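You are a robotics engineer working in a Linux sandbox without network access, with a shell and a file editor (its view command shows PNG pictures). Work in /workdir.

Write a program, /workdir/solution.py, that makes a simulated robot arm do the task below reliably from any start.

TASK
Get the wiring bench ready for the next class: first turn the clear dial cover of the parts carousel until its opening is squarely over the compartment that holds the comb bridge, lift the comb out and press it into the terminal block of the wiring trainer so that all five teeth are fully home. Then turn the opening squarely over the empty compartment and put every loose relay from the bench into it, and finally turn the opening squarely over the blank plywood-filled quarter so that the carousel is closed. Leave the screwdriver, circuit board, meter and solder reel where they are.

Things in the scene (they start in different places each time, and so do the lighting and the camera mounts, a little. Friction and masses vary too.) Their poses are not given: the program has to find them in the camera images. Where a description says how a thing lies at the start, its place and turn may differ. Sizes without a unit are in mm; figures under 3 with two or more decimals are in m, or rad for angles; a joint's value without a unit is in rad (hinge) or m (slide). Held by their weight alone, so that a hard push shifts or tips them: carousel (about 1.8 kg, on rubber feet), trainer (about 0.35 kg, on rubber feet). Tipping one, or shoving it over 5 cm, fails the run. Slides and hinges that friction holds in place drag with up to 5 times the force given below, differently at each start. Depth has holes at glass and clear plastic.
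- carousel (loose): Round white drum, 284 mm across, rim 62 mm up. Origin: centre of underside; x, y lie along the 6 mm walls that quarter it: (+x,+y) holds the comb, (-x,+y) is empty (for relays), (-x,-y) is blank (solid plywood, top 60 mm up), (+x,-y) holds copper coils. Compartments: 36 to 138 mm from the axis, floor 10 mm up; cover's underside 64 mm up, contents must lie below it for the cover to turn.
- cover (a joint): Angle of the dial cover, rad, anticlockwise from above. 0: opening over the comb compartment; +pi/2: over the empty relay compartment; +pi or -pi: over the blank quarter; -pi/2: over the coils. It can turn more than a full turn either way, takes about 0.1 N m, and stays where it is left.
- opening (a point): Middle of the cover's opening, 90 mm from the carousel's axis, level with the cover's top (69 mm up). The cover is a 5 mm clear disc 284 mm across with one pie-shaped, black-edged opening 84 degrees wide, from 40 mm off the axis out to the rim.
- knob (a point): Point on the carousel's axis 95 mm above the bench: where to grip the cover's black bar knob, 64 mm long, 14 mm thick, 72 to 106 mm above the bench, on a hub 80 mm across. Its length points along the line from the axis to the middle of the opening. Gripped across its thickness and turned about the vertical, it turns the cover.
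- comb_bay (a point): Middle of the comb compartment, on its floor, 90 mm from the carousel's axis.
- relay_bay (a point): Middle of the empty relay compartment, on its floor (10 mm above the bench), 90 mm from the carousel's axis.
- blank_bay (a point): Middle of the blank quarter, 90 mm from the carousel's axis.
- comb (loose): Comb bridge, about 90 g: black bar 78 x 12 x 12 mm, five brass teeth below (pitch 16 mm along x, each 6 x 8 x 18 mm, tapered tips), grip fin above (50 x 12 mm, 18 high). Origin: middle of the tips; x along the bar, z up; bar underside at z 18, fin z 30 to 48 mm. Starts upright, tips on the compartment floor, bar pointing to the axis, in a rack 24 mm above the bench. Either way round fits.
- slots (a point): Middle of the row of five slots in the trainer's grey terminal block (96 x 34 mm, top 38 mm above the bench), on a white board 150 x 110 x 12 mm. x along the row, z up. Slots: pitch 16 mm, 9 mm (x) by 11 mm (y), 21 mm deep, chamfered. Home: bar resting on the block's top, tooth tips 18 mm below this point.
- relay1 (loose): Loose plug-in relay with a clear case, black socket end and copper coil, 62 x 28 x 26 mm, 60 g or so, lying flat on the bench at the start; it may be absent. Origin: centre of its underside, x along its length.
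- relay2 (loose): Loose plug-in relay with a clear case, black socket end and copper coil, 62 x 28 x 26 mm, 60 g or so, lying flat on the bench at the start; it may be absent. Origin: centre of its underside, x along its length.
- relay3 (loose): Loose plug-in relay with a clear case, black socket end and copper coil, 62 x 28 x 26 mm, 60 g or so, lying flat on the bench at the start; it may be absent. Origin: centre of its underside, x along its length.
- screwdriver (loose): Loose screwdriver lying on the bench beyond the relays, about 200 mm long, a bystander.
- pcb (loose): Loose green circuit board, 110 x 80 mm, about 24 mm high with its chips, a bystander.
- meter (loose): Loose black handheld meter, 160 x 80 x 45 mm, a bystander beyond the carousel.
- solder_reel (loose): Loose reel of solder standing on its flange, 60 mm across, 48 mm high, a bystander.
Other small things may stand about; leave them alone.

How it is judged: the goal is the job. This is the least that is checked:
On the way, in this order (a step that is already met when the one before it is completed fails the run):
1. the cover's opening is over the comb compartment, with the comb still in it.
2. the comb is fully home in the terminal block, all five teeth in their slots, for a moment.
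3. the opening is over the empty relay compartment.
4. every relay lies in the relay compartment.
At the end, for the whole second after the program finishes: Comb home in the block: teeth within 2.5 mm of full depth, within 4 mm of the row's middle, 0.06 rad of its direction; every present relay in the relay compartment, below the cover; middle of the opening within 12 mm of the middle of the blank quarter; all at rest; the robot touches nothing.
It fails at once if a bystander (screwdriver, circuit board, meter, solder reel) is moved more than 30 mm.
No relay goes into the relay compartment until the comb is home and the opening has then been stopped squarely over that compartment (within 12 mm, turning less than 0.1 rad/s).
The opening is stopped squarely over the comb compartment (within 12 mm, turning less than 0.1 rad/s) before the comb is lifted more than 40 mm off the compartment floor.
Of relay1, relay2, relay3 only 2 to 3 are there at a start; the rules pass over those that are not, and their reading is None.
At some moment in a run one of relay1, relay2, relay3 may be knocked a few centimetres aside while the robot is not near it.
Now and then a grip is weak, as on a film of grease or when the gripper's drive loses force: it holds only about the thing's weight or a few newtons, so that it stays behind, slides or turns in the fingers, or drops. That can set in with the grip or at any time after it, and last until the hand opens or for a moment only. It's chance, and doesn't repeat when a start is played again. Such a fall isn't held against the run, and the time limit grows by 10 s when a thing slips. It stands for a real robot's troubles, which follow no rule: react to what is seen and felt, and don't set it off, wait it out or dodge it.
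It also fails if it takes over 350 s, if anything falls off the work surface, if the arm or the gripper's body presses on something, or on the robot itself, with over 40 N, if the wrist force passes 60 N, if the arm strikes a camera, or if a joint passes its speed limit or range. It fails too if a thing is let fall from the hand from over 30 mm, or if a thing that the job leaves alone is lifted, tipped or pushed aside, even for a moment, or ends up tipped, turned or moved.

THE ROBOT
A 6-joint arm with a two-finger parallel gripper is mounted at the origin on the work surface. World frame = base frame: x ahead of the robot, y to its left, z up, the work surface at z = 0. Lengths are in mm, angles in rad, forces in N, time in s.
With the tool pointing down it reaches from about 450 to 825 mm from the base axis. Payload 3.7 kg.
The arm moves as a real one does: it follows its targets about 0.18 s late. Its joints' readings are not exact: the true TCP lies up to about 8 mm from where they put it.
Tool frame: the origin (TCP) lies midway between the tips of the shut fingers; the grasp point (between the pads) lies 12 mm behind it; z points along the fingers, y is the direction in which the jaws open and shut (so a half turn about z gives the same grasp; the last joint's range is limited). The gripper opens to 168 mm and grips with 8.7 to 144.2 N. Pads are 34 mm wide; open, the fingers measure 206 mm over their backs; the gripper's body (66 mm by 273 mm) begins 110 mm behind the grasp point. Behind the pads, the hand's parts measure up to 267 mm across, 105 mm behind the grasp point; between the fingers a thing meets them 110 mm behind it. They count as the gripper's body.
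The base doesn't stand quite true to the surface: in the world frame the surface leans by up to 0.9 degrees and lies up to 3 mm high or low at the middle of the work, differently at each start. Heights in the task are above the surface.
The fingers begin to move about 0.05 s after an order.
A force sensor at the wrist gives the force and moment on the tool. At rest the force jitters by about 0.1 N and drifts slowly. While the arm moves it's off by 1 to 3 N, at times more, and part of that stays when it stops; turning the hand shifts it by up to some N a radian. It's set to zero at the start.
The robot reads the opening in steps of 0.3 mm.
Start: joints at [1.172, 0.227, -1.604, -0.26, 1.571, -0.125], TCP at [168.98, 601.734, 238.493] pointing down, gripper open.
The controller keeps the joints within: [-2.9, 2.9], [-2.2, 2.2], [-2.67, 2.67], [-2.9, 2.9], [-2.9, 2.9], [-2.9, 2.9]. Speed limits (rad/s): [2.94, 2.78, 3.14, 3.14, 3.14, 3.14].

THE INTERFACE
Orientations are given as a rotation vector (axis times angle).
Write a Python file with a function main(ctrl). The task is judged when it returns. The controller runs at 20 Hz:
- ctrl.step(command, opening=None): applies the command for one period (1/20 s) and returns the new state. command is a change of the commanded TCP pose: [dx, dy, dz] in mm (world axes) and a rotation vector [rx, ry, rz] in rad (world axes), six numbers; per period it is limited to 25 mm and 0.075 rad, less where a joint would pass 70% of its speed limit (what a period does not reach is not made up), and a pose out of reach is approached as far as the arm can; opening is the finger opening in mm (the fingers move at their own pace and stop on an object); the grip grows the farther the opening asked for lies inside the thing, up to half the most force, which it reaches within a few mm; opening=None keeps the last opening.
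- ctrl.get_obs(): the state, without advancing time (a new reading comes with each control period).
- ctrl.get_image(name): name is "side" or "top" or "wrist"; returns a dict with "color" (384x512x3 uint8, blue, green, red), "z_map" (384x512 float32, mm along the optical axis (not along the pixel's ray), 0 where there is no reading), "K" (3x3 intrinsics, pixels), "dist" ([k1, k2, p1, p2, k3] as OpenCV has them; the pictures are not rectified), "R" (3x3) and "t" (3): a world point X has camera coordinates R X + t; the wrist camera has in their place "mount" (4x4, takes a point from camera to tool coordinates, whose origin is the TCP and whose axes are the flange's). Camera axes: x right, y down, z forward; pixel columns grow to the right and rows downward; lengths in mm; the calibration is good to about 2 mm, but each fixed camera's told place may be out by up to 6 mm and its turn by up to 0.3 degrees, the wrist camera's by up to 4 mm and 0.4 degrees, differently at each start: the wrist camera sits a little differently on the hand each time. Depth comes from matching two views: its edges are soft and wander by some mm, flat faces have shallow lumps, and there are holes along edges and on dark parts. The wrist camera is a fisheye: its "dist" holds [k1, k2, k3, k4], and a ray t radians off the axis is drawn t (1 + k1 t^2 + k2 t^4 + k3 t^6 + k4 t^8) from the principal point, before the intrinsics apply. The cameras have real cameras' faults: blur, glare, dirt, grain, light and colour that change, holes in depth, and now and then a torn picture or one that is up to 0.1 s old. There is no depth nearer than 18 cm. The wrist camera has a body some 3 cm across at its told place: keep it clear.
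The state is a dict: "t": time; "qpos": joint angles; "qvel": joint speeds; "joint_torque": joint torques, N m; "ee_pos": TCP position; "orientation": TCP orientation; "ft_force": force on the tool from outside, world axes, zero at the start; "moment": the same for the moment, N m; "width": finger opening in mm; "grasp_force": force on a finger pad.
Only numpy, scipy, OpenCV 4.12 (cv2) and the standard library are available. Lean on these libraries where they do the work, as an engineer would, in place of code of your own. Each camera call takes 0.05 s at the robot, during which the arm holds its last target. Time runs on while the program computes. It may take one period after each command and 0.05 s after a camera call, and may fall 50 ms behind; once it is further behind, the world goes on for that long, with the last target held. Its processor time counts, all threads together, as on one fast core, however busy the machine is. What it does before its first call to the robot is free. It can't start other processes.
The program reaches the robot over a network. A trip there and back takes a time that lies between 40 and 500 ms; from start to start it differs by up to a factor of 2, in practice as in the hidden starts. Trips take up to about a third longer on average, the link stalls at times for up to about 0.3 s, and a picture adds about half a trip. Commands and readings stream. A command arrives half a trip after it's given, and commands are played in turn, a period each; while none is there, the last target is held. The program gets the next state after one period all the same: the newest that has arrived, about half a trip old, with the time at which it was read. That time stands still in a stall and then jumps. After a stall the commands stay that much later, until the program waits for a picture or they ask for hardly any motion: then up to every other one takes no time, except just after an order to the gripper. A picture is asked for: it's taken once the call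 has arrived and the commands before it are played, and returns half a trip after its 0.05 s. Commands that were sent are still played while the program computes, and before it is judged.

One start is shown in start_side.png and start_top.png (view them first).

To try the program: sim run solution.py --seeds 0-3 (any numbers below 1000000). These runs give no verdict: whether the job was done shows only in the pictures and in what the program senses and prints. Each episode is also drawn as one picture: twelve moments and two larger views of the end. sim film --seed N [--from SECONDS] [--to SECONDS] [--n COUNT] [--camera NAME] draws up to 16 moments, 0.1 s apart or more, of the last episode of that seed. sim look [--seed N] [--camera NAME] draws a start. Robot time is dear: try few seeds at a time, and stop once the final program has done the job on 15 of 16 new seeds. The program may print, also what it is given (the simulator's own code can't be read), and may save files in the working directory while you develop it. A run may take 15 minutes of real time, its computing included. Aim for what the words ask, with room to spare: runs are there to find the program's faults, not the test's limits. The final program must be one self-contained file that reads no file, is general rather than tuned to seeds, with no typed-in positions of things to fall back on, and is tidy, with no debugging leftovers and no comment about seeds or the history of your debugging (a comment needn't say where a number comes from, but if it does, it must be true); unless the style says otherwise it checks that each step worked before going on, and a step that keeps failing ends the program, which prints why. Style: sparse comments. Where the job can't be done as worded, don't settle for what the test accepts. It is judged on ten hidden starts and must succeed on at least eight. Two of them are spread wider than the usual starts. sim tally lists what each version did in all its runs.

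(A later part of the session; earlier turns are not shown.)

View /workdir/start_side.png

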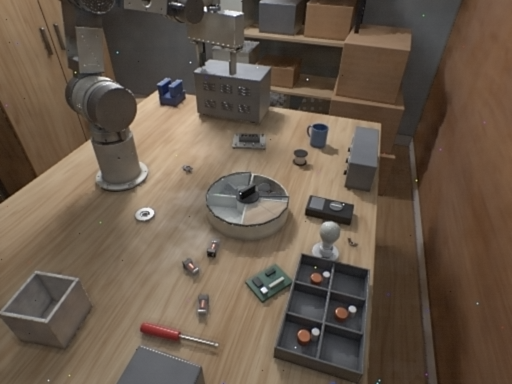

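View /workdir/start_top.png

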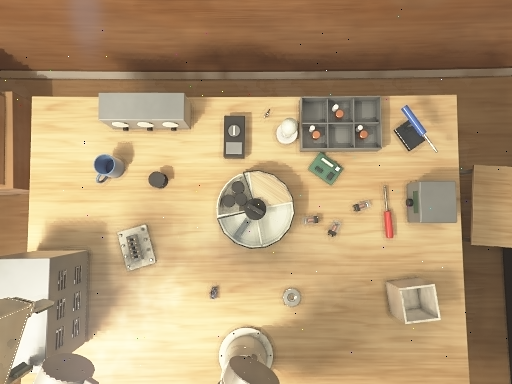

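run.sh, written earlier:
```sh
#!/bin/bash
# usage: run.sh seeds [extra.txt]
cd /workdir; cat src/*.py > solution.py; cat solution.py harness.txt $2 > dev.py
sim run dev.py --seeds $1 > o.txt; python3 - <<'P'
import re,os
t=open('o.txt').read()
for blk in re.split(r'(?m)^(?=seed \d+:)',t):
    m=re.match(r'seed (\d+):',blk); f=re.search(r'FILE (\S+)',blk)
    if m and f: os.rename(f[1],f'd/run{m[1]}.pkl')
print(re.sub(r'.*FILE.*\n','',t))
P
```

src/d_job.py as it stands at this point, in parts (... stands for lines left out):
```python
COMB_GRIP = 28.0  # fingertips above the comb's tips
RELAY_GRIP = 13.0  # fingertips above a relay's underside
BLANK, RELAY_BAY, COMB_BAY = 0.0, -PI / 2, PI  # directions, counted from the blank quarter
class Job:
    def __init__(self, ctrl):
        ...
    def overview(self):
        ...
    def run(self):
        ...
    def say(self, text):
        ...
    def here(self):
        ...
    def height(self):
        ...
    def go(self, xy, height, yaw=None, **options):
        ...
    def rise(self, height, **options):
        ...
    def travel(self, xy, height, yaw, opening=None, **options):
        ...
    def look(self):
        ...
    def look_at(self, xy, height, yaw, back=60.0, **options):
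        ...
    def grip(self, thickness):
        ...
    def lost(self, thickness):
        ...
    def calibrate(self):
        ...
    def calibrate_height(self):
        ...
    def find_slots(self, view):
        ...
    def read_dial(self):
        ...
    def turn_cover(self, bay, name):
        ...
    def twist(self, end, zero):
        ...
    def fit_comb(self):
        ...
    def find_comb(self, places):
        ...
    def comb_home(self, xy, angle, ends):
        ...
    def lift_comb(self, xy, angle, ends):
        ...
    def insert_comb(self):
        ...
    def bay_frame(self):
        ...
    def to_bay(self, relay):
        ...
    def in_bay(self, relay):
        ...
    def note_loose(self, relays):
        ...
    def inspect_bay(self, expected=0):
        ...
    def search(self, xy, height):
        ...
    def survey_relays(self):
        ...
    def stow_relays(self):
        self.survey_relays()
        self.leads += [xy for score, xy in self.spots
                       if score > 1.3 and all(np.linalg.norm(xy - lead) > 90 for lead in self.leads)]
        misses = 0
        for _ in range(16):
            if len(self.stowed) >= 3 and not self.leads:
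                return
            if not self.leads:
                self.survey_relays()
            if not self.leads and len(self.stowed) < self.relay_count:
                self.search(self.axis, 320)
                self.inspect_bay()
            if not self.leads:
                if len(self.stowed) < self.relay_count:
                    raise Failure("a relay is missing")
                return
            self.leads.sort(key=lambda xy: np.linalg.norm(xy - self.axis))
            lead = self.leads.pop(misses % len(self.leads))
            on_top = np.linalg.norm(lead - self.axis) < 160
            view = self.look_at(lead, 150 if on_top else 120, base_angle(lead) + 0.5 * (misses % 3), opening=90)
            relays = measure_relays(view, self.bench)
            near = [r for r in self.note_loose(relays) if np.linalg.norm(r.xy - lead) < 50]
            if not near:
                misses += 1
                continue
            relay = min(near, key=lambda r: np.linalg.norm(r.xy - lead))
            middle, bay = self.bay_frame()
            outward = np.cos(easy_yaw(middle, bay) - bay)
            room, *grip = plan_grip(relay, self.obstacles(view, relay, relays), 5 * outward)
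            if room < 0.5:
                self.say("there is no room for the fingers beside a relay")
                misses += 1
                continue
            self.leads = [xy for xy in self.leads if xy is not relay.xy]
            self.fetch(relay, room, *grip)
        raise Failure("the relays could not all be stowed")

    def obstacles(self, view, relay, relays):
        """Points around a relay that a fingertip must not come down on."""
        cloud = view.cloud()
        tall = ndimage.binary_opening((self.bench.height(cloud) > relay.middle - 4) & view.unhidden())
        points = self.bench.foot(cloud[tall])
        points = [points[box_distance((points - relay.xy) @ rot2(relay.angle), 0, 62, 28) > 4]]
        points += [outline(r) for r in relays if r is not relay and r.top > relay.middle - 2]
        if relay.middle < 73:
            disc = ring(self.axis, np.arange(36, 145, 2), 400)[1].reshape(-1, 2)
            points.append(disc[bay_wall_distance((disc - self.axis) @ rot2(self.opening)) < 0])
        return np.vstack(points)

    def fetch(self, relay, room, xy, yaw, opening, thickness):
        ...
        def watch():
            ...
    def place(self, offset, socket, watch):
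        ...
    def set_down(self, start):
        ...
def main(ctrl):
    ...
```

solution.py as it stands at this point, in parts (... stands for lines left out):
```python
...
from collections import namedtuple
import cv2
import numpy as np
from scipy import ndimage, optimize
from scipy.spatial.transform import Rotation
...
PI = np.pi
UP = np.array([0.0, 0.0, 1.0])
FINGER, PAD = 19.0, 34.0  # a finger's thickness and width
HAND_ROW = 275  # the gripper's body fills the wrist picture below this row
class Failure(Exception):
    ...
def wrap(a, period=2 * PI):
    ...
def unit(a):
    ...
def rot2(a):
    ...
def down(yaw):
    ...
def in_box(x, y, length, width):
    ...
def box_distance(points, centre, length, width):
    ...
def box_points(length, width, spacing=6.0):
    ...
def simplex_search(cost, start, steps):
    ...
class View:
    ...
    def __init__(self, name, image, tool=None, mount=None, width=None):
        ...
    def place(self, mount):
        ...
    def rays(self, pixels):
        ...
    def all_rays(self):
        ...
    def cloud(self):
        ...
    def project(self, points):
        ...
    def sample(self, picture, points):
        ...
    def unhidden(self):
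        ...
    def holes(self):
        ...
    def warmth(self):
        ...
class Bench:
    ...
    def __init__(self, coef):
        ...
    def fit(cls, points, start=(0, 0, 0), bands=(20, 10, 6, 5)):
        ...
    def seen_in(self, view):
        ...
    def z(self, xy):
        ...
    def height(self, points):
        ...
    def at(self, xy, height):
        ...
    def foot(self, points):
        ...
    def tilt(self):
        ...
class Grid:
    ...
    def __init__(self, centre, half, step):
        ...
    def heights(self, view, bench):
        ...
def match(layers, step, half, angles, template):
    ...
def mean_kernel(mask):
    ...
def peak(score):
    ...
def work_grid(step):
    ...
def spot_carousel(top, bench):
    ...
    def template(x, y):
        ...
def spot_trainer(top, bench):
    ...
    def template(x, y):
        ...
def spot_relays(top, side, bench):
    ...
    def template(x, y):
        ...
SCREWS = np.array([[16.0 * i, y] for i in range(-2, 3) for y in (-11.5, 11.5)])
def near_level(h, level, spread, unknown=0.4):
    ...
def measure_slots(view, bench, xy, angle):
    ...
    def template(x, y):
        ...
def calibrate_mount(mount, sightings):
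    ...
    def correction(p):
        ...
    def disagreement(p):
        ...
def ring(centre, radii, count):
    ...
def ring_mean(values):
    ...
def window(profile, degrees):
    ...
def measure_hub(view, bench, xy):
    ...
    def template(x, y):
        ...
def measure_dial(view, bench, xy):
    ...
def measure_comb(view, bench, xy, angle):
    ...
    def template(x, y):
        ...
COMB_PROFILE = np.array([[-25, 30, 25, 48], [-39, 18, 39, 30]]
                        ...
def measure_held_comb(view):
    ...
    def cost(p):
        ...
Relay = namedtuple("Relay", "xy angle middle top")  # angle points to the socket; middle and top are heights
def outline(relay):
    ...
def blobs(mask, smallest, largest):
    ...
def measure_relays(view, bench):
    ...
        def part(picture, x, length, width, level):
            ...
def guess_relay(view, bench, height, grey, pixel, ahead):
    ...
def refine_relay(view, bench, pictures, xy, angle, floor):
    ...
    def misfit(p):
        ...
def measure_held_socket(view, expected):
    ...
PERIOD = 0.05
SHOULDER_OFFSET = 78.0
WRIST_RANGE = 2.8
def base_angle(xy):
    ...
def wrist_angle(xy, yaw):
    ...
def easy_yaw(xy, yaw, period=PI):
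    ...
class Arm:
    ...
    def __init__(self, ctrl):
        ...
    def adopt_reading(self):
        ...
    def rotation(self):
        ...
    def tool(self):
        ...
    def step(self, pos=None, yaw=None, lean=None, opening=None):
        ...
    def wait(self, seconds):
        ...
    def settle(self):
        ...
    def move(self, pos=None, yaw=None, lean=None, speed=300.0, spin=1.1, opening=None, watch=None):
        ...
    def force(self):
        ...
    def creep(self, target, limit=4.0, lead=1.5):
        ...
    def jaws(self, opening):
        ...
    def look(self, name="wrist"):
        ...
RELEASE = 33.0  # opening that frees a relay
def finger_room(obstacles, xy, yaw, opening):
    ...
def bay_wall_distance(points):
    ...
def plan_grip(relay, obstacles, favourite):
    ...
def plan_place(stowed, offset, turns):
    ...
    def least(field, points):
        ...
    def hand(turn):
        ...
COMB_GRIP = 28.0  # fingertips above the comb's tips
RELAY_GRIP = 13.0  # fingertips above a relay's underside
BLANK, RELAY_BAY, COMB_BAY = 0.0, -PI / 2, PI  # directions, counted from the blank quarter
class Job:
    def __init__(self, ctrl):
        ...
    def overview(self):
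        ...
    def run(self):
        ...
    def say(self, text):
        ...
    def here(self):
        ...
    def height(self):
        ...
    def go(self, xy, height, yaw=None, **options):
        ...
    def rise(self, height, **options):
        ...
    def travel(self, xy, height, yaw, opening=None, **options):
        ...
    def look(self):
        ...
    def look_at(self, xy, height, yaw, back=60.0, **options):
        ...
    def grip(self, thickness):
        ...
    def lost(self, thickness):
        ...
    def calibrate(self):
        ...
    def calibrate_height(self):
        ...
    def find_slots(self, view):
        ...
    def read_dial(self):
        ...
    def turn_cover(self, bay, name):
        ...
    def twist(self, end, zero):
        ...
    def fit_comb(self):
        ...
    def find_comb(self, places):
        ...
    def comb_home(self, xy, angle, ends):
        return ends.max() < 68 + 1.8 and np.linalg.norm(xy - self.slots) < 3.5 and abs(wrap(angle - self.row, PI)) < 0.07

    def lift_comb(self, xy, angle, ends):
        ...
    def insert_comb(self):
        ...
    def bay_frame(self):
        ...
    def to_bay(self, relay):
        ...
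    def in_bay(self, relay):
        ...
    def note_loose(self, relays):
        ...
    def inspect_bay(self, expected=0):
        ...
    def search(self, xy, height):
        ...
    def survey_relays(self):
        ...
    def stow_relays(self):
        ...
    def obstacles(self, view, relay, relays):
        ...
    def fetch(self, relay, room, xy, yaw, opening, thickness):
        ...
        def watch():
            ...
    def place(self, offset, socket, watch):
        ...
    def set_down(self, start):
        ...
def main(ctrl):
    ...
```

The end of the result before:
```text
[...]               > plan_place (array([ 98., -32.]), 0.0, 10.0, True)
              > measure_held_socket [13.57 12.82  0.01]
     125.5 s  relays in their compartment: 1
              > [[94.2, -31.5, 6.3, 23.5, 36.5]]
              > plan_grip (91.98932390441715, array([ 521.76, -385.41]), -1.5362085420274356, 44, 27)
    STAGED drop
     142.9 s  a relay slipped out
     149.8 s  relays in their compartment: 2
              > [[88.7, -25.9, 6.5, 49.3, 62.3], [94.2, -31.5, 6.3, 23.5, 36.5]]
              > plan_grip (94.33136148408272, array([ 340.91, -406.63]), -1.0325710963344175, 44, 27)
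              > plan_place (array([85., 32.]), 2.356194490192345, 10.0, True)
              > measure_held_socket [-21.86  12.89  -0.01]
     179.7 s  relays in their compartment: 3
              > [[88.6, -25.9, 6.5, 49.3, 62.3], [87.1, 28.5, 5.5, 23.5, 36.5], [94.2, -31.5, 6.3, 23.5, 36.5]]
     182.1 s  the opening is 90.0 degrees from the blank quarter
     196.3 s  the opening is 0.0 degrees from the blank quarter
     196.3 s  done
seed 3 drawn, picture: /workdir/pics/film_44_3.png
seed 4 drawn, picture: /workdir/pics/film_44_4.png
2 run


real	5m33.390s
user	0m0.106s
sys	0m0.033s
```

```bash
cd /workdir; python3 - <<'E'
s=open('src/d_job.py').read()
i=s.index("            self.leads.sort(key"); j=s.index("    def obstacles")
s=s[:i]+'''            astray = [r for r in self.stowed if abs(r.xy[1]) < 22 or abs(wrap(r.angle, PI)) > 0.35 or r.top > 42]
            if astray and len(self.stowed) < 3 and repacks < 2:
                repacks += 1
                self.say("moving a fallen relay aside to make room")
                uppermost = max(astray, key=lambda r: r.top)
                self.follow(self.axis + uppermost.xy @ rot2(self.bay_frame()[1]).T, 0.0, uppermost)
                self.inspect_bay()
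                continue
            self.leads.sort(key=lambda xy: np.linalg.norm(xy - self.axis))
            misses += not self.follow(self.leads.pop(misses % len(self.leads)), 0.5 * (misses % 3))
        raise Failure("the relays could not all be stowed")

    def follow(self, lead, turn, stowed=None):
        """Look closely at a place and fetch the relay there; False if none can be gripped."""
        on_carousel = np.linalg.norm(lead - self.axis) < 160
        view = self.look_at(lead, 150 if on_carousel else 120, base_angle(lead) + turn, opening=90)
        relays = measure_relays(view, self.bench)
        loose = self.note_loose(relays)
        near = [r for r in (relays if stowed else loose) if np.linalg.norm(r.xy - lead) < (8 if stowed else 50)]
        if not near:
            return False
        relay = min(near, key=lambda r: np.linalg.norm(r.xy - lead) - r.top)
        middle, bay = self.bay_frame()
        outward = np.cos(easy_yaw(middle, bay) - bay)
        room, *grip = plan_grip(relay, self.obstacles(view, relay, relays), 5 * outward)
        if room < 0.5:
            self.say("there is no room for the fingers beside a relay")
            return False
        self.leads = [xy for xy in self.leads if xy is not relay.xy]
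        self.stowed = [r for r in self.stowed if r is not stowed]
        self.fetch(relay, room, *grip)
        return True

'''+s[j:]
s=s.replace("        misses = 0\n        for _ in range(16):","        misses = repacks = 0\n        for _ in range(16):")
open('src/d_job.py','w').write(s)
E
time ./run.sh 3 inj3.txt
```

```text
seed 3: ran (227.87 s, 3.42 s of it while the program computed)
  peaks (forces smoothed over 0.04 s; joint_speed as a share of its limit): {'wrist_N': 22.56, 'joint_speed': 0.37}
  printed:
      29.6 s  the opening is 71.5 degrees from the comb compartment
      46.0 s  the opening is 0.0 degrees from the comb compartment
              > measure_comb (array([623.5 , -12.01]), 5.445427417755127, array([58.42, 58.06]))
              > measure_held_comb [  0.19 -31.09   0.01]
              > measure_comb (array([428.84, 380.86]), 0.5366303324699402, array([68.56, 68.17]))
      74.8 s  the comb is home
      78.8 s  the opening is 90.0 degrees from the relay compartment
      93.6 s  the opening is 0.5 degrees from the relay compartment
              > plan_grip (26.639342313299, array([ 491.34, -247.41]), -0.7146206831708641, 44, 27)
    STAGED drop
     114.3 s  a relay slipped out
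     121.2 s  relays in their compartment: 1
              > [[96.1, 3.6, 4.0, 23.5, 36.5]]
     121.2 s  moving a fallen relay aside to make room
              > plan_grip (4.328418732424855, array([629.44, 117.92]), -1.495694162714125, 39, 27)
              > plan_place (array([98., 32.]), -2.220446049250313e-16, 10.0, True)
              > measure_held_socket [13.53 12.77  0.02]
     148.1 s  relays in their compartment: 1
              > [[94.7, 33.7, 0.0, 23.4, 36.4]]
     149.5 s  relays in their compartment: 1
              > [[94.8, 33.8, 0.0, 23.3, 36.3]]
              > plan_grip (99.0, array([ 403.68, -291.3 ]), 0.03047475647045572, 44, 27)
              > plan_place (array([ 98., -32.]), 1.1102230246251565e-16, 10.0, True)
              > measure_held_socket [12.4  13.16 -0.02]
     177.8 s  relays in their compartment: 2
              > [[94.8, 34.2, 0.0, 23.2, 36.2], [93.7, -30.6, -0.0, 23.4, 36.4]]
              > plan_grip (57.35829226584135, array([ 493.39, -427.98]), -1.3210157570987406, 44, 27)
              > plan_place (array([99.,  2.]), -1.1102230246251565e-16, 10.0, False)
              > measure_held_socket [13.78  9.65  0.01]
     209.5 s  relays in their compartment: 3
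              > [[94.3, 34.7, 0.0, 23.3, 36.3], [93.8, -30.1, -0.0, 23.6, 36.6], [98.5, 0.3, -0.0, 23.6, 36.6]]
     212.1 s  the opening is 90.5 degrees from the blank quarter
     226.3 s  the opening is 0.5 degrees from the blank quarter
     226.3 s  done
seed 3 drawn, picture: /workdir/pics/film_45_3.png
1 run


real	5m11.629s
user	0m0.115s
sys	0m0.047s
```

```bash
cd /workdir; cat src/*.py > solution.py; wc -l solution.py; awk 'length>120{print FILENAME": "FNR}' solution.py; python3 -m pyflakes solution.py 2>&1 | head; sed -n '/^# -* fine measurement/,/^# -* the job/p' solution.py
```

```text
1275 solution.py
solution.py: 1041
# ---------------------------------------------------------------- fine measurement, wrist camera

SCREWS = np.array([[16.0 * i, y] for i in range(-2, 3) for y in (-11.5, 11.5)])


def near_level(h, level, spread, unknown=0.4):
    return np.where(np.isnan(h), unknown, np.exp(-((h - level) / spread) ** 2))


def measure_slots(view, bench, xy, angle):
    """Middle and direction of the slot row from the ten brass screws beside it, or None."""
    grid = Grid(xy, 110, 2.5)
    h = grid.heights(view, bench)

    def template(x, y):
        return mean_kernel(in_box(x, y, 94, 32)), mean_kernel(in_box(x, y, 124, 62) & ~in_box(x, y, 102, 40))

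    score, turn = match([near_level(h, 38, 6), near_level(h, 12, 6)], 2.5, 72,
                        angle + np.arange(-0.4, 0.41, 0.04), template)
    at = peak(score)
    if score[at] < 1.1:
        return None
    xy, angle = grid.xy[at], float(turn[at])
    warmth = np.where(view.unhidden(), view.warmth(), np.nan)
    patch = Grid((0, 0), 5.2, 0.4).xy.reshape(-1, 2)
    patch = patch[np.linalg.norm(patch, axis=1) < 5.2]
    for _ in range(4):
        around = (SCREWS @ rot2(angle).T + xy)[:, None] + patch
        value = view.sample(warmth, bench.at(around, 39))
        low, high = np.percentile(value, [20, 90], axis=1)
        good = np.nan_to_num(high - low) > 0.04
        if good.sum() < 6:
            return None
        weight = np.clip((value - low[:, None])[good] / (high - low)[good, None] - 0.3, 0, 0.4)
        seen = (around[good] * weight[..., None]).sum(1) / weight.sum(1)[:, None]
        fit = optimize.least_squares(lambda p: (SCREWS[good] @ rot2(p[2]).T + p[:2] - seen).ravel(),
                                     np.r_[xy, angle], loss="soft_l1", f_scale=0.3)
        xy, angle = fit.x[:2], fit.x[2]
    return (xy, angle) if np.median(np.abs(fit.fun)) < 0.5 else None


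def calibrate_mount(mount, sightings):
    """Correct the camera's place and tilt on the hand so that views from several turns of the
    last joint agree. A sighting is (tool pose, a fixed point, the bench's normal)."""
    def correction(p):
        fix = np.eye(4)
        fix[:3, :3] = Rotation.from_rotvec([p[0], p[1], 0]).as_matrix()
        fix[:2, 3] = p[2:]
        return fix

    def disagreement(p):
        rows = []
        for tool, point, normal in sightings:
            fix = tool @ correction(p) @ np.linalg.inv(tool)
            rows.append(np.r_[fix[:3, :3] @ point + fix[:3, 3], 300 * fix[:3, :3] @ normal])
        return (np.array(rows) - np.mean(rows, 0)).ravel()

    fit = optimize.least_squares(disagreement, np.zeros(4))
    return correction(fit.x) @ mount, np.abs(fit.fun).max()


def ring(centre, radii, count):
    """Points on a polar raster: one row per direction."""
    angles = np.arange(count) * 2 * PI / count
    return angles, centre + unit(angles).T[:, None] * np.asarray(radii)[:, None]


def ring_mean(values):
    known = np.isfinite(values)
    return np.where(known.sum(1) > 3, np.nansum(values, 1) / np.maximum(known.sum(1), 1), np.nan)


def window(profile, degrees):
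    return ndimage.uniform_filter1d(profile, int(degrees * len(profile) / 360) | 1, mode="wrap")


def measure_hub(view, bench, xy):
    """The carousel's axis from the hub's edge against the clear cover, or None."""
    holes, height = view.holes(), bench.height(view.cloud())
    specks = (holes > 0) & ~ndimage.binary_opening(holes != 0, np.ones((3, 3)), iterations=3)
    holes[specks] = 0
    grid = Grid(xy, 110, 2)
    points = bench.at(grid.xy, 71)

    def template(x, y):
        r = np.hypot(x, y)
        return mean_kernel((r > 41) & (r < 56)) - 0.5 * mean_kernel(r < 39), mean_kernel(r < 39)

    score, _ = match([np.nan_to_num(view.sample(holes, points)), view.sample((height > 66) | specks, points) > 0.5],
                     2, 58, [0], template)
    at = peak(score)
    if score[at] < 0.8:
        return None
    xy, radii = grid.xy[at], np.arange(32, 50, 0.25)
    for _ in range(2):
        polar = ring(xy, radii, 120)[1]
        clear = view.sample(holes, bench.at(polar, 71)) > 0.5
        rays = clear[:, -12:].all(1) & ~clear.all(1)
        if rays.sum() < 30:
            return None
        edge = polar[rays, len(radii) - 1 - np.argmin(clear[rays, ::-1], 1)]
        xy = optimize.least_squares(lambda p: np.linalg.norm(edge - p, axis=1) - 40, xy,
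                                    loss="cauchy", f_scale=0.8).x
    return xy


def measure_dial(view, bench, xy):
    """Carousel's axis, direction of the cover's opening and of the blank quarter, or None."""
    xy = measure_hub(view, bench, xy)
    if xy is None:
        return None
    height = bench.height(view.cloud())
    angles, polar = ring(xy, np.arange(62, 126, 2), 720)
    edging = np.where(view.unhidden(), (height > 68) & (height < 75), np.nan)
    edges = np.nan_to_num(ring_mean(view.sample(edging, bench.at(polar, 71))))
    edges = ndimage.gaussian_filter1d(edges, 3, mode="wrap")
    both = np.sqrt(np.roll(edges, 87) * np.roll(edges, -87))
    if both.max() < 0.25:
        return None
    opening = angles[np.argmax(both)]

    # The plywood tells the quarters apart; the white tops of the walls fix the angle.
    shown = view.unhidden() & ~(height > 66)
    warmth = ring_mean(view.sample(np.where(shown, view.warmth(), np.nan), bench.at(polar, 61)))
    cool, warm = np.nanpercentile(warmth, [40, 92])
    wood = window(np.nan_to_num(np.clip((warmth - cool) / (warm - cool) * 4 - 1.5, -1, 1)), 86)
    white = np.where(shown, np.log(view.color[..., 0] + 10.0), np.nan)
    across = unit(angles + PI / 2).T[:, None]
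    middle, left, right = (view.sample(white, bench.at(polar + across * d, 62)) for d in (0, 4.5, -4.5))
    ridge = np.nan_to_num(np.clip(middle - np.maximum(left, right), 0, 0.15)).mean(1) / 0.15
    walls = sum(np.roll(ridge, shift) for shift in (90, 270, 450, 630)) / 4
    blank = angles[np.argmax(wood + ndimage.gaussian_filter1d(walls, 1.5, mode="wrap"))]
    return xy, wrap(opening), wrap(blank)


def measure_comb(view, bench, xy, angle):
    """An upright comb near xy: middle, direction, and the height of its fin's top at each end."""
    cloud = view.cloud()
    height = np.where(view.unhidden(), bench.height(cloud), np.nan)
    local = (bench.foot(cloud) - xy) @ rot2(angle)
    near = height[in_box(local[..., 0], local[..., 1], 44, 26) & np.isfinite(height)]
    if len(near) < 100:
        return None
    top = np.percentile(near, 88)
    if not 52 < top < 92:
        return None
    grid = Grid(xy, 56, 0.8)
    fin = np.nan_to_num(view.sample(near_level(height, top, 7, 0.6), bench.at(grid.xy, top)))

    def template(x, y):
        return [mean_kernel(in_box(x, y, 50, 12)) - mean_kernel(in_box(x, y, 58, 20) & ~in_box(x, y, 50, 12))]

    score, turn = match([fin], 0.8, 32, angle + np.arange(-0.24, 0.25, 0.02), template)
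    at = peak(score)
    if score[at] < 0.5:
        return None
    xy, angle = grid.xy[at], float(turn[at])
    local = (bench.foot(cloud) - xy) @ rot2(angle)
    on_fin = in_box(local[..., 0], local[..., 1], 44, 8) & (np.abs(height - top) < 9)
    if on_fin.sum() < 30:
        return None
    line = np.polyfit(local[on_fin, 0], height[on_fin], 1)
    return xy, angle, np.polyval(line, [-39, 39])


COMB_PROFILE = np.array([[-25, 30, 25, 48], [-39, 18, 39, 30]]
                        + [[16 * i - 3, 1, 16 * i + 3, 18] for i in range(-2, 3)], float)


def measure_held_comb(view):
    """Place of the tips' middle (x ahead of the TCP, z above it) and the pitch, or None.
    Compares ranges in the plane between the jaws with those the comb's outline would give."""
    R, origin = view.tool[:3, :3], view.tool[:3, 3]
    x, y = np.meshgrid(np.arange(-52, 80, 0.6), np.arange(-3, 3.1, 1))
    cloud = (view.cloud() - origin) @ R
    eye = ((view.eye - origin) @ R)[[0, 2]] * [1, -1]
    ranges = view.sample(np.linalg.norm(cloud[..., ::2] * [1, -1] - eye, axis=-1),
                         np.dstack([x, y, 0 * x]) @ R.T + origin)
    ranges = np.ma.median(np.ma.masked_invalid(ranges), 0).filled(np.nan)
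    rays = np.c_[x[0], 0 * x[0]] - eye
    rays /= np.linalg.norm(rays, axis=1)[:, None]

    def cost(p):
        start, d = (eye - p[:2]) @ rot2(p[2]), rays @ rot2(p[2])
        a, b = ((COMB_PROFILE[:, None, k:k + 2] - start) / d for k in (0, 2))
        enter, leave = np.minimum(a, b).max(2), np.maximum(a, b).min(2)
        hit = np.where(enter < leave, enter, np.inf).min(0)
        missed = np.where(ranges < np.linalg.norm(eye - p[:2]) + 4, 1.0, 0.0)
        error = np.where(np.isfinite(hit), 1 - np.exp(-np.abs(hit - ranges) / 5), missed)
        return np.where(np.isnan(ranges), 0.5, error).mean()

    starts = [np.array([dx + 35 * np.sin(a), dz - 35 * np.cos(a), a]) for dx in range(-12, 13, 4)
              for dz in range(-12, 17, 4) for a in np.arange(-0.6, 0.61, 0.15)]
    fits = [simplex_search(cost, p, [2, 2, 0.05]) for p in sorted(starts, key=cost)[:3]]
    best = min(fits, key=lambda fit: fit.fun)
    return best.x if best.fun < 0.4 else None


Relay = namedtuple("Relay", "xy angle middle top")  # angle points to the socket; middle and top are heights


def outline(relay):
    return box_points(62, 28, 1.5) @ rot2(relay.angle).T + relay.xy


def blobs(mask, smallest, largest):
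    """Middles (row, column) of the largest patches within a range of sizes."""
    labels, _ = ndimage.label(ndimage.binary_opening(mask, np.ones((3, 3))))
    sizes = np.bincount(labels.ravel())[1:]
    chosen = [k + 1 for k in np.argsort(-sizes)[:10] if smallest < sizes[k] < largest]
    return ndimage.center_of_mass(labels > 0, labels, chosen)


def measure_relays(view, bench):
    """Every relay in the picture: a depth hole with a copper coil in it, next to a black socket."""
    colour = view.color.astype(np.float32)
    grey = colour.mean(2)
    red = cv2.GaussianBlur((colour[..., 2] - colour[..., 1]) / (colour.sum(2) + 30), (0, 0), 1)
    redder = red - ndimage.grey_opening(red, 27)
    holes, cloud = view.holes(), view.cloud()
    height = np.where(view.unhidden(), bench.height(cloud), np.nan)
    cased = cv2.morphologyEx((holes > 0).astype(np.uint8), cv2.MORPH_CLOSE, np.ones((27, 27), np.uint8)) > 0
    seeds = [(pixel, 0.0) for pixel in blobs((redder > 0.05) & cased, 25, 1500)]
    seeds += [(pixel, 0.0) for pixel in blobs((redder > 0.025) & (holes > 0), 60, 1500)]
    seeds += [(pixel, 10.5) for pixel in blobs(holes > 0, 250, 3500)]
    found = []
    for pixel, ahead in seeds:
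        score, floor, angle, *xy = guess_relay(view, bench, height, grey, pixel, ahead)
        if score < 0.3 or any(np.linalg.norm(xy - other.xy) < 22 for other in found):
            continue
        xy, angle = refine_relay(view, bench, (holes, height, redder), np.array(xy), angle, floor)
        local = (bench.foot(cloud) - xy) @ rot2(angle) - [17, 0]
        face = in_box(local[..., 0], local[..., 1], 8, 20) & (np.abs(height - floor - 25) < 8)

        def part(picture, x, length, width, level):
            points = (box_points(length, width, 3) + [x, 0]) @ rot2(angle).T + xy
            return np.nan_to_num(view.sample(picture, bench.at(points[None], floor + level)))

        if face.sum() < 12:
            continue
        slope, level = np.polyfit(local[face, 0], height[face], 1)
        slope = slope if abs(slope) > 0.2 else 0.0
        relay = Relay(xy, angle, level - 17 * slope - 12 * np.hypot(1, slope), level + 1 + max(7 * slope, -44 * slope))
        coil = np.median(part(red, 0, 14, 10, 15)) - max(np.median(part(red, x, 8, 20, 20)) for x in (-22, 17))
        clear = part(holes, -10, 34, 24, 20).mean()
        flat_on_bench = abs(relay.middle - 13) < 2.5 and not slope
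        upside_down = clear > 0.2 and coil > 0.06 and part(holes, 0, 14, 10, 20).mean() < 0.3  # open underneath
        if upside_down or (clear > 0.7 and (coil > 0.02 or flat_on_bench)):
            found.append(relay)
    return found


def guess_relay(view, bench, height, grey, pixel, ahead):
    """Try levels and turns for a relay whose middle is `ahead` of a pixel: a dark plateau where the
    socket would be, and none around it. Returns the best (score, level, angle, x, y)."""
    socket = box_points(10, 22, 4) + [17, 0]
    beside = np.array([[x, y] for x in (14, 20) for y in (-19, 19)] + [[x, 0] for x in (0, -8, 34, 37)])
    angles = np.arange(0, 2 * PI, PI / 18)
    spun = np.array([np.vstack([socket, beside]) @ rot2(a).T for a in angles])
    ray, above = view.R @ view.rays(pixel[::-1])[0], bench.height(view.eye)
    guesses = []
    for floor in range(0, 80, 4):
        xy = bench.foot(view.eye + ray * (above - floor - 15) / (above - bench.height(view.eye + ray)))
        middles = xy + ahead * unit(angles).T
        points = bench.at(spun + middles[:, None], floor + 25)
        level = near_level(view.sample(height, points), floor + 25, 6, 0.1)
        dark = view.sample(grey, points) < 0.8 * grey[round(pixel[0]), round(pixel[1])]
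        score = (level * (0.4 + 0.6 * dark))[:, :len(socket)].mean(1) - 0.6 * level[:, len(socket):].mean(1)
        k = np.argmax(score)
        guesses.append((score[k], floor, angles[k], *middles[k]))
    return max(guesses)


def refine_relay(view, bench, pictures, xy, angle, floor):
    """Fit the outline, the socket and the coil of a relay that lies on the level `floor`."""
    holes, height, red = pictures
    grid = Grid(xy, 64, 1.5)
    thing = (holes > 0) | (height > floor + 9)
    layers = [cv2.GaussianBlur(np.nan_to_num(layer), (0, 0), 0.8) for layer in (
        np.minimum(*(view.sample(thing, bench.at(grid.xy, floor + h)) for h in (3, 24))),
        view.sample(near_level(height, floor + 25, 7, 0.1), bench.at(grid.xy, floor + 25)),
        view.sample(np.clip(red / 0.08, 0, 1), bench.at(grid.xy, floor + 15)))]
    local = Grid((0, 0), 38, 1).xy.reshape(-1, 2) + 0.5
    terms = []
    for middle, length, width, weight in ((-3.5, 55, 28, 1.0), (17, 14, 26, 0.5), (0, 21, 16, 0.3)):
        inner, outer = (in_box(local[:, 0] - middle, local[:, 1], length + d, width + d) for d in (0, 6))
        terms.append((local[outer], weight * (mean_kernel(inner) - mean_kernel(outer & ~inner))[outer]))

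    def misfit(p):
        return -sum(ndimage.map_coordinates(
            layer, ((points @ rot2(p[2]).T + p[:2] - grid.corner) / grid.step)[:, ::-1].T, order=1) @ kernel
            for layer, (points, kernel) in zip(layers, terms))

    p = simplex_search(misfit, np.r_[xy, angle], [2, 2, 0.12]).x
    return p[:2], p[2]


def measure_held_socket(view, expected):
    """Top of a held relay's socket: x ahead of the TCP, z above it, and its slope; or None."""
    p = (view.cloud() - view.tool[:3, 3]) @ view.tool[:3, :3] * [1, 1, -1]
    p = p[in_box(p[..., 0] - expected, p[..., 1], 28, 22) & (np.abs(p[..., 2] - 12) < 22)]
    if len(p) < 40:
        return None
    p = p[p[:, 2] > np.percentile(p[:, 2], 85) - 2.5]
    x = np.mean(np.percentile(p[:, 0], [5, 95]))
    p = p[np.abs(p[:, 0] - x) < 4.5]
    if len(p) < 20:
        return None
    slope, z = np.polyfit(p[:, 0] - x, p[:, 2], 1)
    return x, z, slope

# ---------------------------------------------------------------- arm

PERIOD = 0.05
SHOULDER_OFFSET = 78.0
WRIST_RANGE = 2.8


def base_angle(xy):
    return np.arctan2(xy[1], xy[0]) - np.arcsin(SHOULDER_OFFSET / np.hypot(xy[0], xy[1]))


def wrist_angle(xy, yaw):
    """Last joint's value with the tool pointing down at xy."""
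    return base_angle(xy) - yaw


def easy_yaw(xy, yaw, period=PI):
    """The equivalent of yaw that leaves the last joint nearest its middle."""
    return base_angle(xy) + wrap(yaw - base_angle(xy), period)


class Arm:
    """Keeps the commanded pose: position, yaw (not wrapped) and a lean from the vertical."""

    def __init__(self, ctrl):
        self.ctrl = ctrl
        self.obs = ctrl.get_obs()
        self.mount = self.stopped_at = None
        self.adopt_reading()

    def adopt_reading(self):
        """Take the measured pose as the commanded one; the arm must be free and at rest."""
        self.pos = np.array(self.obs["ee_pos"], float)
        turn = Rotation.from_rotvec(self.obs["orientation"])
        lean = Rotation.align_vectors([turn.apply(UP)], [-UP])[0]
        x = (lean.inv() * turn).apply([1, 0, 0])
        guess = self.obs["qpos"][0] - self.obs["qpos"][5]
        self.yaw = guess + wrap(np.arctan2(x[1], x[0]) - guess)
        self.lean = lean.as_rotvec()
        self.idle_force = np.array(self.obs["ft_force"])

    def rotation(self):
        return Rotation.from_rotvec(self.lean) * down(self.yaw)

    def tool(self):
        pose = np.eye(4)
        pose[:3, :3] = Rotation.from_rotvec(self.obs["orientation"]).as_matrix()
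        pose[:3, 3] = self.obs["ee_pos"]
        return pose

    def step(self, pos=None, yaw=None, lean=None, opening=None):
        old_pos, old_turn = self.pos, self.rotation()
        self.pos = self.pos if pos is None else np.array(pos, float)
        self.yaw = self.yaw if yaw is None else yaw
        self.lean = self.lean if lean is None else np.array(lean, float)
        command = np.r_[self.pos - old_pos, (self.rotation() * old_turn.inv()).as_rotvec()]
        self.obs = self.ctrl.step(command, opening)
        return self.obs

    def wait(self, seconds):
        for _ in range(round(seconds / PERIOD)):
            self.step()

    def settle(self):
        """Wait until the readings show the arm at rest."""
        since, calm = self.obs["t"], 0
        for _ in range(60):
            o = self.step()
            near = np.linalg.norm(o["ee_pos"] - self.pos) < 3 or o["t"] > since + 1.2
            calm = calm + 1 if near and np.abs(o["qvel"]).max() < 0.012 and o["t"] > since + 0.35 else 0
            if calm >= 2:
                return

    def move(self, pos=None, yaw=None, lean=None, speed=300.0, spin=1.1, opening=None, watch=None):
        """Smooth move, arcing round the base. Stops and returns False as soon as watch() is true."""
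        p0, y0, l0 = self.pos, self.yaw, self.lean
        p1 = p0 if pos is None else np.asarray(pos, float)
        y1 = y0 if yaw is None else yaw
        l1 = l0 if lean is None else np.asarray(lean, float)
        a, b = (np.array([np.hypot(p[0], p[1]), np.arctan2(p[1], p[0]), p[2]]) for p in (p0, p1))
        length = np.linalg.norm((b - a) * [1, max(a[0], b[0]), 1])
        turn = max(np.hypot(y1 - y0, np.linalg.norm(l1 - l0)), abs(y1 - y0 - b[1] + a[1]) / 1.5)
        cruise = max(length / speed, turn / spin)
        ramp = min(0.15 + cruise, 0.5)
        count = int(np.ceil((max(cruise, ramp) + ramp) / PERIOD))
        t = (np.arange(count) + 0.5) * PERIOD
        rate = np.sin(np.minimum(np.minimum(t, t[::-1]) / ramp, 1) * PI / 2) ** 2
        for s in np.cumsum(rate) / rate.sum():
            r, bearing, z = a + s * (b - a)
            self.step(np.r_[r * unit(bearing), z], y0 + s * (y1 - y0), l0 + s * (l1 - l0), opening)
            opening = None
            if watch is not None and watch():
                return False
        return True

    def force(self):
        return np.mean([self.step()["ft_force"] for _ in range(4)], 0)

    def creep(self, target, limit=4.0, lead=1.5):
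        """Straight move that stays within `lead` of the last reading, so that a late reading cannot
        mean a hard push. On meeting a force above the limit it yields and returns False."""
        self.settle()
        zero, start = np.clip(self.force(), self.idle_force - 3, self.idle_force + 3), self.pos
        length = np.linalg.norm(target - start)
        way = (target - start) / max(length, 1e-9)
        sent, furthest, advanced = 0.0, 0.0, self.obs["t"]
        while self.obs["t"] < advanced + 2.5:
            self.stopped_at = self.obs["ee_pos"]
            done = (self.stopped_at - start) @ way
            force = self.obs["ft_force"] - zero
            if -force @ way > limit or np.linalg.norm(force) > limit + 10:
                break
            if sent >= length and done > length - 0.5:
                return True
            if done > furthest + 0.3:
                furthest, advanced = done, self.obs["t"]
            sent = min(sent + 0.4, max(sent, done + lead), length)
            self.step(start + sent * way)
        self.step(start + (done - 0.6) * way)
        self.wait(0.3)
        return False

    def jaws(self, opening):
        """Order an opening and wait for the fingers to stop; returns their width."""
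        since, widths = self.step(opening=opening)["t"], []
        while self.obs["t"] < since + 5:
            o = self.step()
            widths.append((o["t"], o["width"]))
            recent = [w for t, w in widths if t > o["t"] - 0.25]
            if abs(o["width"] - opening) < 0.8 or (o["t"] > since + 0.9 and len(recent) > 3 and np.ptp(recent) < 0.4):
                break
        return self.obs["width"]

    def look(self, name="wrist"):
        if name != "wrist":
            return View(name, self.ctrl.get_image(name))
        self.settle()
        image = self.ctrl.get_image(name)
        self.step()
        self.adopt_reading()
        if self.mount is None:
            self.mount = np.array(image["mount"], float)
        return View(name, image, self.tool(), self.mount, self.obs["width"])

# ---------------------------------------------------------------- room for the fingers

RELEASE = 33.0  # opening that frees a relay


def finger_room(obstacles, xy, yaw, opening):
    """Least distance from the obstacle points to either finger."""
    local = (obstacles - xy) @ rot2(yaw)
    gaps = np.minimum(*(box_distance(local, [0, side * (opening + FINGER) / 2], PAD, FINGER) for side in (-1, 1)))
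    return np.sort(np.r_[gaps, 99, 99, 99])[2]


def bay_wall_distance(points):
    """Distance to the nearest edge of an open compartment; x runs along its middle."""
    r, half = np.linalg.norm(points, axis=-1), np.radians(42)
    sides = points[..., 0] * np.sin(half) - np.abs(points[..., 1]) * np.cos(half) - 1
    return np.minimum(sides, np.minimum(r - 40, 136 - r))


def plan_grip(relay, obstacles, favourite):
    """Grip across a relay, `favourite` off its middle if there is room, or else over its ends.
    Returns the room left, the place, the yaw, the opening and the thickness gripped."""
    yaw, grips = easy_yaw(relay.xy, relay.angle), []
    for shift in favourite * np.array([1, 0, -1, 2, -2, 3, -3]):
        for opening in (44, 39, 35):
            xy = relay.xy + shift * unit(yaw)
            room = finger_room(obstacles, xy, yaw, opening)
            grips.append((min(room, 4) - 0.05 * abs(shift - favourite), room, xy, yaw, opening, 27))
    if max(grip[1] for grip in grips) < 1.5:
        yaw = easy_yaw(relay.xy, relay.angle + PI / 2)
        for shift in (0, 7, -7, 14, -14):
            for opening in (76, 69):
                xy = relay.xy + shift * unit(yaw)
                room = finger_room(obstacles, xy, yaw, opening)
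                grips.append((min(room, 4) - 0.05 * abs(shift), room, xy, yaw, opening, 60))
    return max(grips, key=lambda grip: grip[0])[1:]


def plan_place(stowed, offset, turns):
    """Where the TCP should go, in the compartment's frame, with a relay held `offset` along the
    tool's x axis. Relays go to the sides first, pointing at the axis, the last between them.
    Returns the place, the turn, the level to stand on, and whether the fingers fit beside it."""
    grid, margin = Grid((90, 0), 105, 1), 55
    tcp = grid.xy[margin:-margin, margin:-margin]
    others, walls = np.full((grid.n, grid.n), 99.0), bay_wall_distance(grid.xy)
    for relay in stowed:
        distance = box_distance((grid.xy - relay.xy) @ rot2(relay.angle), 0, 62, 28)
        others = np.minimum(others, distance)
        walls = np.minimum(walls, distance) if relay.top > 42 else walls
    both = np.minimum(others, walls)

    def least(field, points):
        cells = np.round(points).astype(int) + margin
        return np.min([field[j:j + len(tcp), i:i + len(tcp)] for i, j in cells], 0)

    def hand(turn):
        return box_points(PAD, RELEASE + 2 * FINGER, 9) @ rot2(turn).T

    last, plans = len(stowed) == 2, []
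    for turn in turns:
        relay = (box_points(62, 28, 9) + [np.clip(offset, -20, 20), 0]) @ rot2(turn).T
        room = np.minimum(least(both, relay), least(walls, hand(turn)))
        score = (np.minimum(room, 6 if last else 2.3) + 0.01 * room + (not last) * 0.04 * np.abs(tcp[..., 1])
                 + 0.002 * tcp[..., 0] - min(4 * abs(wrap(turn, PI)), 1.5) - 0.05 * abs(wrap(turn - turns[0])))
        at = peak(score)
        plans.append((score[at], room[at], tcp[at], turn, 10.0, least(others, hand(turn))[at] > 2.5))
    best = max(plans, key=lambda plan: plan[0])
    if best[1] > 0.5:
        return best[2:]

    # A fallen relay can block the floor; two layers still pass under the cover.
    plans = []
    for relay in stowed if all(r.top < 37.3 for r in stowed) else []:
        for turn in turns:
            for shift in (0, 6, -6):
                place = relay.xy + (shift - offset) * unit(turn)
                room = bay_wall_distance(np.vstack([hand(turn), box_points(62, 28) @ rot2(turn).T
                                                    + offset * unit(turn)]) + place).min()
                if room > 1.5:
                    plans.append((min(room, 4) - abs(wrap(turn - relay.angle, PI)) - 0.1 * abs(shift),
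                                  place, turn, 36.0, True))
    if not plans:
        raise Failure("there is no room left in the relay compartment")
    return max(plans, key=lambda plan: plan[0])[1:]

# ---------------------------------------------------------------- the job
```

```bash
cd /workdir; python3 - <<'E'
s=open('src/a_fine.py').read()
s=s.replace('''        if face.sum() < 12:
            continue
        slope''','''        slope''').replace('''(np.abs(height - floor - 25) < 8)

        def part''','''(np.abs(height - floor - 25) < 8)
        if face.sum() < 12:
            continue

        def part''')
s=s.replace('''    both = np.sqrt(np.roll(edges, 87) * np.roll(edges, -87))
''','''    both = np.sqrt(np.roll(edges, 87) * np.roll(edges, -87))  # the black edges, 43.5 degrees to either side
''')
s=s.replace('''    seeds = [(pixel, 0.0)''','''    starts = [(pixel, 0.0)''').replace("    seeds += ","    starts += ").replace("ahead in seeds","ahead in starts")
s=s.replace("COMB_PROFILE = ","# Fin, bar and teeth as boxes (x0, z0, x1, z1).\nCOMB_PROFILE = ")
open('src/a_fine.py','w').write(s)
s=open('src/d_job.py').read()
s=s.replace('''        return ends.max() < 68 + 1.8 and np.linalg.norm(xy - self.slots) < 3.5 and abs(wrap(angle - self.row, PI)) < 0.07
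''','''        proud = ends.max() - (38 - 18 + 48)
        return proud < 1.8 and np.linalg.norm(xy - self.slots) < 3.5 and abs(wrap(angle - self.row, PI)) < 0.06
''')
open('src/d_job.py','w').write(s)
for f in('a_fine','b_arm','c_plan','d_job'):
    s=open(f'src/{f}.py').read(); open(f'src/{f}.py','w').write('\n\n'+s.lstrip('\n'))
E
cat src/*.py > solution.py; awk 'length>120{print FNR}' solution.py; grep -n -i "seed\|debug" solution.py; time sim run solution.py --seeds 100-107
```

```text
seed 100: ran (179.79 s, 2.68 s of it while the program computed)
  peaks (forces smoothed over 0.04 s; joint_speed as a share of its limit): {'wrist_N': 21.96, 'joint_speed': 0.36}
  printed:
      30.9 s  the opening is 43.0 degrees from the comb compartment
      44.4 s  the opening is 0.5 degrees from the comb compartment
      75.9 s  the comb is home
      80.2 s  the opening is 90.0 degrees from the relay compartment
      95.6 s  the opening is 1.0 degrees from the relay compartment
     127.3 s  relays in their compartment: 1
     156.1 s  relays in their compartment: 2
     164.0 s  the opening is 90.5 degrees from the blank quarter
     178.1 s  the opening is 0.0 degrees from the blank quarter
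     178.1 s  done
seed 101: ran (198.52 s, 3.66 s of it while the program computed)
  peaks (forces smoothed over 0.04 s; joint_speed as a share of its limit): {'wrist_N': 19.29, 'joint_speed': 0.43}
  printed:
      28.4 s  the opening is 83.0 degrees from the comb compartment
      43.3 s  the opening is 0.0 degrees from the comb compartment
      70.4 s  the comb is home
      74.4 s  the opening is 89.5 degrees from the relay compartment
      88.6 s  the opening is 0.0 degrees from the relay compartment
     116.6 s  relays in their compartment: 1
     142.6 s  relays in their compartment: 2
     152.1 s  the grip on a relay failed
     180.9 s  relays in their compartment: 3
     183.2 s  the opening is 91.0 degrees from the blank quarter
     197.0 s  the opening is 0.5 degrees from the blank quarter
     197.0 s  done
seed 102: ran (204.03 s, 4.19 s of it while the program computed)
  peaks (forces smoothed over 0.04 s; joint_speed as a share of its limit): {'wrist_N': 27.45, 'joint_speed': 0.39}
  printed:
      25.5 s  the opening is 86.0 degrees from the comb compartment
      41.0 s  the opening is 0.0 degrees from the comb compartment
      47.4 s  the grip on the comb failed
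      75.2 s  the comb is home
      78.7 s  the opening is 90.0 degrees from the relay compartment
      92.8 s  the opening is 0.0 degrees from the relay compartment
     121.9 s  relays in their compartment: 1
     131.5 s  the grip on a relay failed
     158.8 s  relays in their compartment: 2
     187.3 s  relays in their compartment: 3
     189.9 s  the opening is 90.0 degrees from the blank quarter
     202.5 s  the opening is 0.0 degrees from the blank quarter
     202.5 s  done
seed 103: ran (194.48 s, 3.01 s of it while the program computed)
  peaks (forces smoothed over 0.04 s; joint_speed as a share of its limit): {'wrist_N': 19.35, 'joint_speed': 0.5}
  printed:
      28.9 s  the opening is 88.0 degrees from the comb compartment
      44.8 s  the opening is 0.5 degrees from the comb compartment
      74.3 s  the comb is home
      78.8 s  the opening is 90.5 degrees from the relay compartment
      92.7 s  the opening is 0.5 degrees from the relay compartment
     125.2 s  relays in their compartment: 1
     149.6 s  relays in their compartment: 2
     176.8 s  relays in their compartment: 3
     179.3 s  the opening is 90.5 degrees from the blank quarter
     192.9 s  the opening is 0.5 degrees from the blank quarter
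     192.9 s  done
seed 104: ran (195.17 s, 2.98 s of it while the program computed)
  peaks (forces smoothed over 0.04 s; joint_speed as a share of its limit): {'wrist_N': 22.12, 'joint_speed': 0.37}
  printed:
      27.6 s  the opening is 145.5 degrees from the comb compartment
      45.4 s  the opening is 0.0 degrees from the comb compartment
      73.5 s  the comb is home
      77.3 s  the opening is 90.0 degrees from the relay compartment
      91.6 s  the opening is 0.5 degrees from the relay compartment
     122.0 s  relays in their compartment: 1
     148.2 s  relays in their compartment: 2
     177.2 s  relays in their compartment: 3
     179.8 s  the opening is 90.5 degrees from the blank quarter
     193.6 s  the opening is 0.0 degrees from the blank quarter
     193.6 s  done
seed 105: ran (207.78 s, 4.2 s of it while the program computed)
  peaks (forces smoothed over 0.04 s; joint_speed as a share of its limit): {'wrist_N': 18.39, 'joint_speed': 0.36}
  printed:
      32.1 s  the opening is 159.5 degrees from the comb compartment
      51.4 s  the opening is 0.0 degrees from the comb compartment
      83.8 s  the comb is home
      88.5 s  the opening is 89.5 degrees from the relay compartment
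     102.6 s  the opening is 0.0 degrees from the relay compartment
     133.3 s  relays in their compartment: 1
     159.3 s  relays in their compartment: 2
     189.9 s  relays in their compartment: 3
     192.4 s  the opening is 89.5 degrees from the blank quarter
     206.2 s  the opening is 0.0 degrees from the blank quarter
     206.2 s  done
seed 106: ran (176.0 s, 3.13 s of it while the program computed)
  peaks (forces smoothed over 0.04 s; joint_speed as a share of its limit): {'wrist_N': 24.68, 'joint_speed': 0.36}
  printed:
      29.3 s  the opening is 149.0 degrees from the comb compartment
      47.9 s  the opening is 0.0 degrees from the comb compartment
      76.6 s  the comb is home
      80.6 s  the opening is 90.0 degrees from the relay compartment
      94.4 s  the opening is 0.5 degrees from the relay compartment
     125.4 s  relays in their compartment: 1
     152.8 s  relays in their compartment: 2
     160.4 s  the opening is 90.5 degrees from the blank quarter
     174.4 s  the opening is 0.0 degrees from the blank quarter
     174.4 s  done
seed 107: ran (172.81 s, 2.76 s of it while the program computed)
  peaks (forces smoothed over 0.04 s; joint_speed as a share of its limit): {'wrist_N': 25.46, 'joint_speed': 0.37}
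  printed:
      26.9 s  the opening is 49.0 degrees from the comb compartment
      38.9 s  the opening is 0.5 degrees from the comb compartment
      65.6 s  the comb is home
      68.9 s  the opening is 90.5 degrees from the relay compartment
      83.6 s  the opening is 0.5 degrees from the relay compartment
     112.8 s  relays in their compartment: 1
     141.1 s  relays in their compartment: 2
     148.2 s  the opening is 90.0 degrees from the blank quarter
     161.4 s  the opening is 3.0 degrees from the blank quarter
     171.2 s  the opening is 1.0 degrees from the blank quarter
     171.2 s  done
seed 100 drawn, picture: /workdir/pics/film_53_100.png
seed 101 drawn, picture: /workdir/pics/film_53_101.png
seed 102 drawn, picture: /workdir/pics/film_53_102.png
seed 103 drawn, picture: /workdir/pics/film_53_103.png
seed 104 drawn, picture: /workdir/pics/film_53_104.png
seed 105 drawn, picture: /workdir/pics/film_53_105.png
seed 106 drawn, picture: /workdir/pics/film_53_106.png
seed 107 drawn, picture: /workdir/pics/film_53_107.png
8 run

real	9m14.754s
user	0m0.042s
sys	0m0.019s
```

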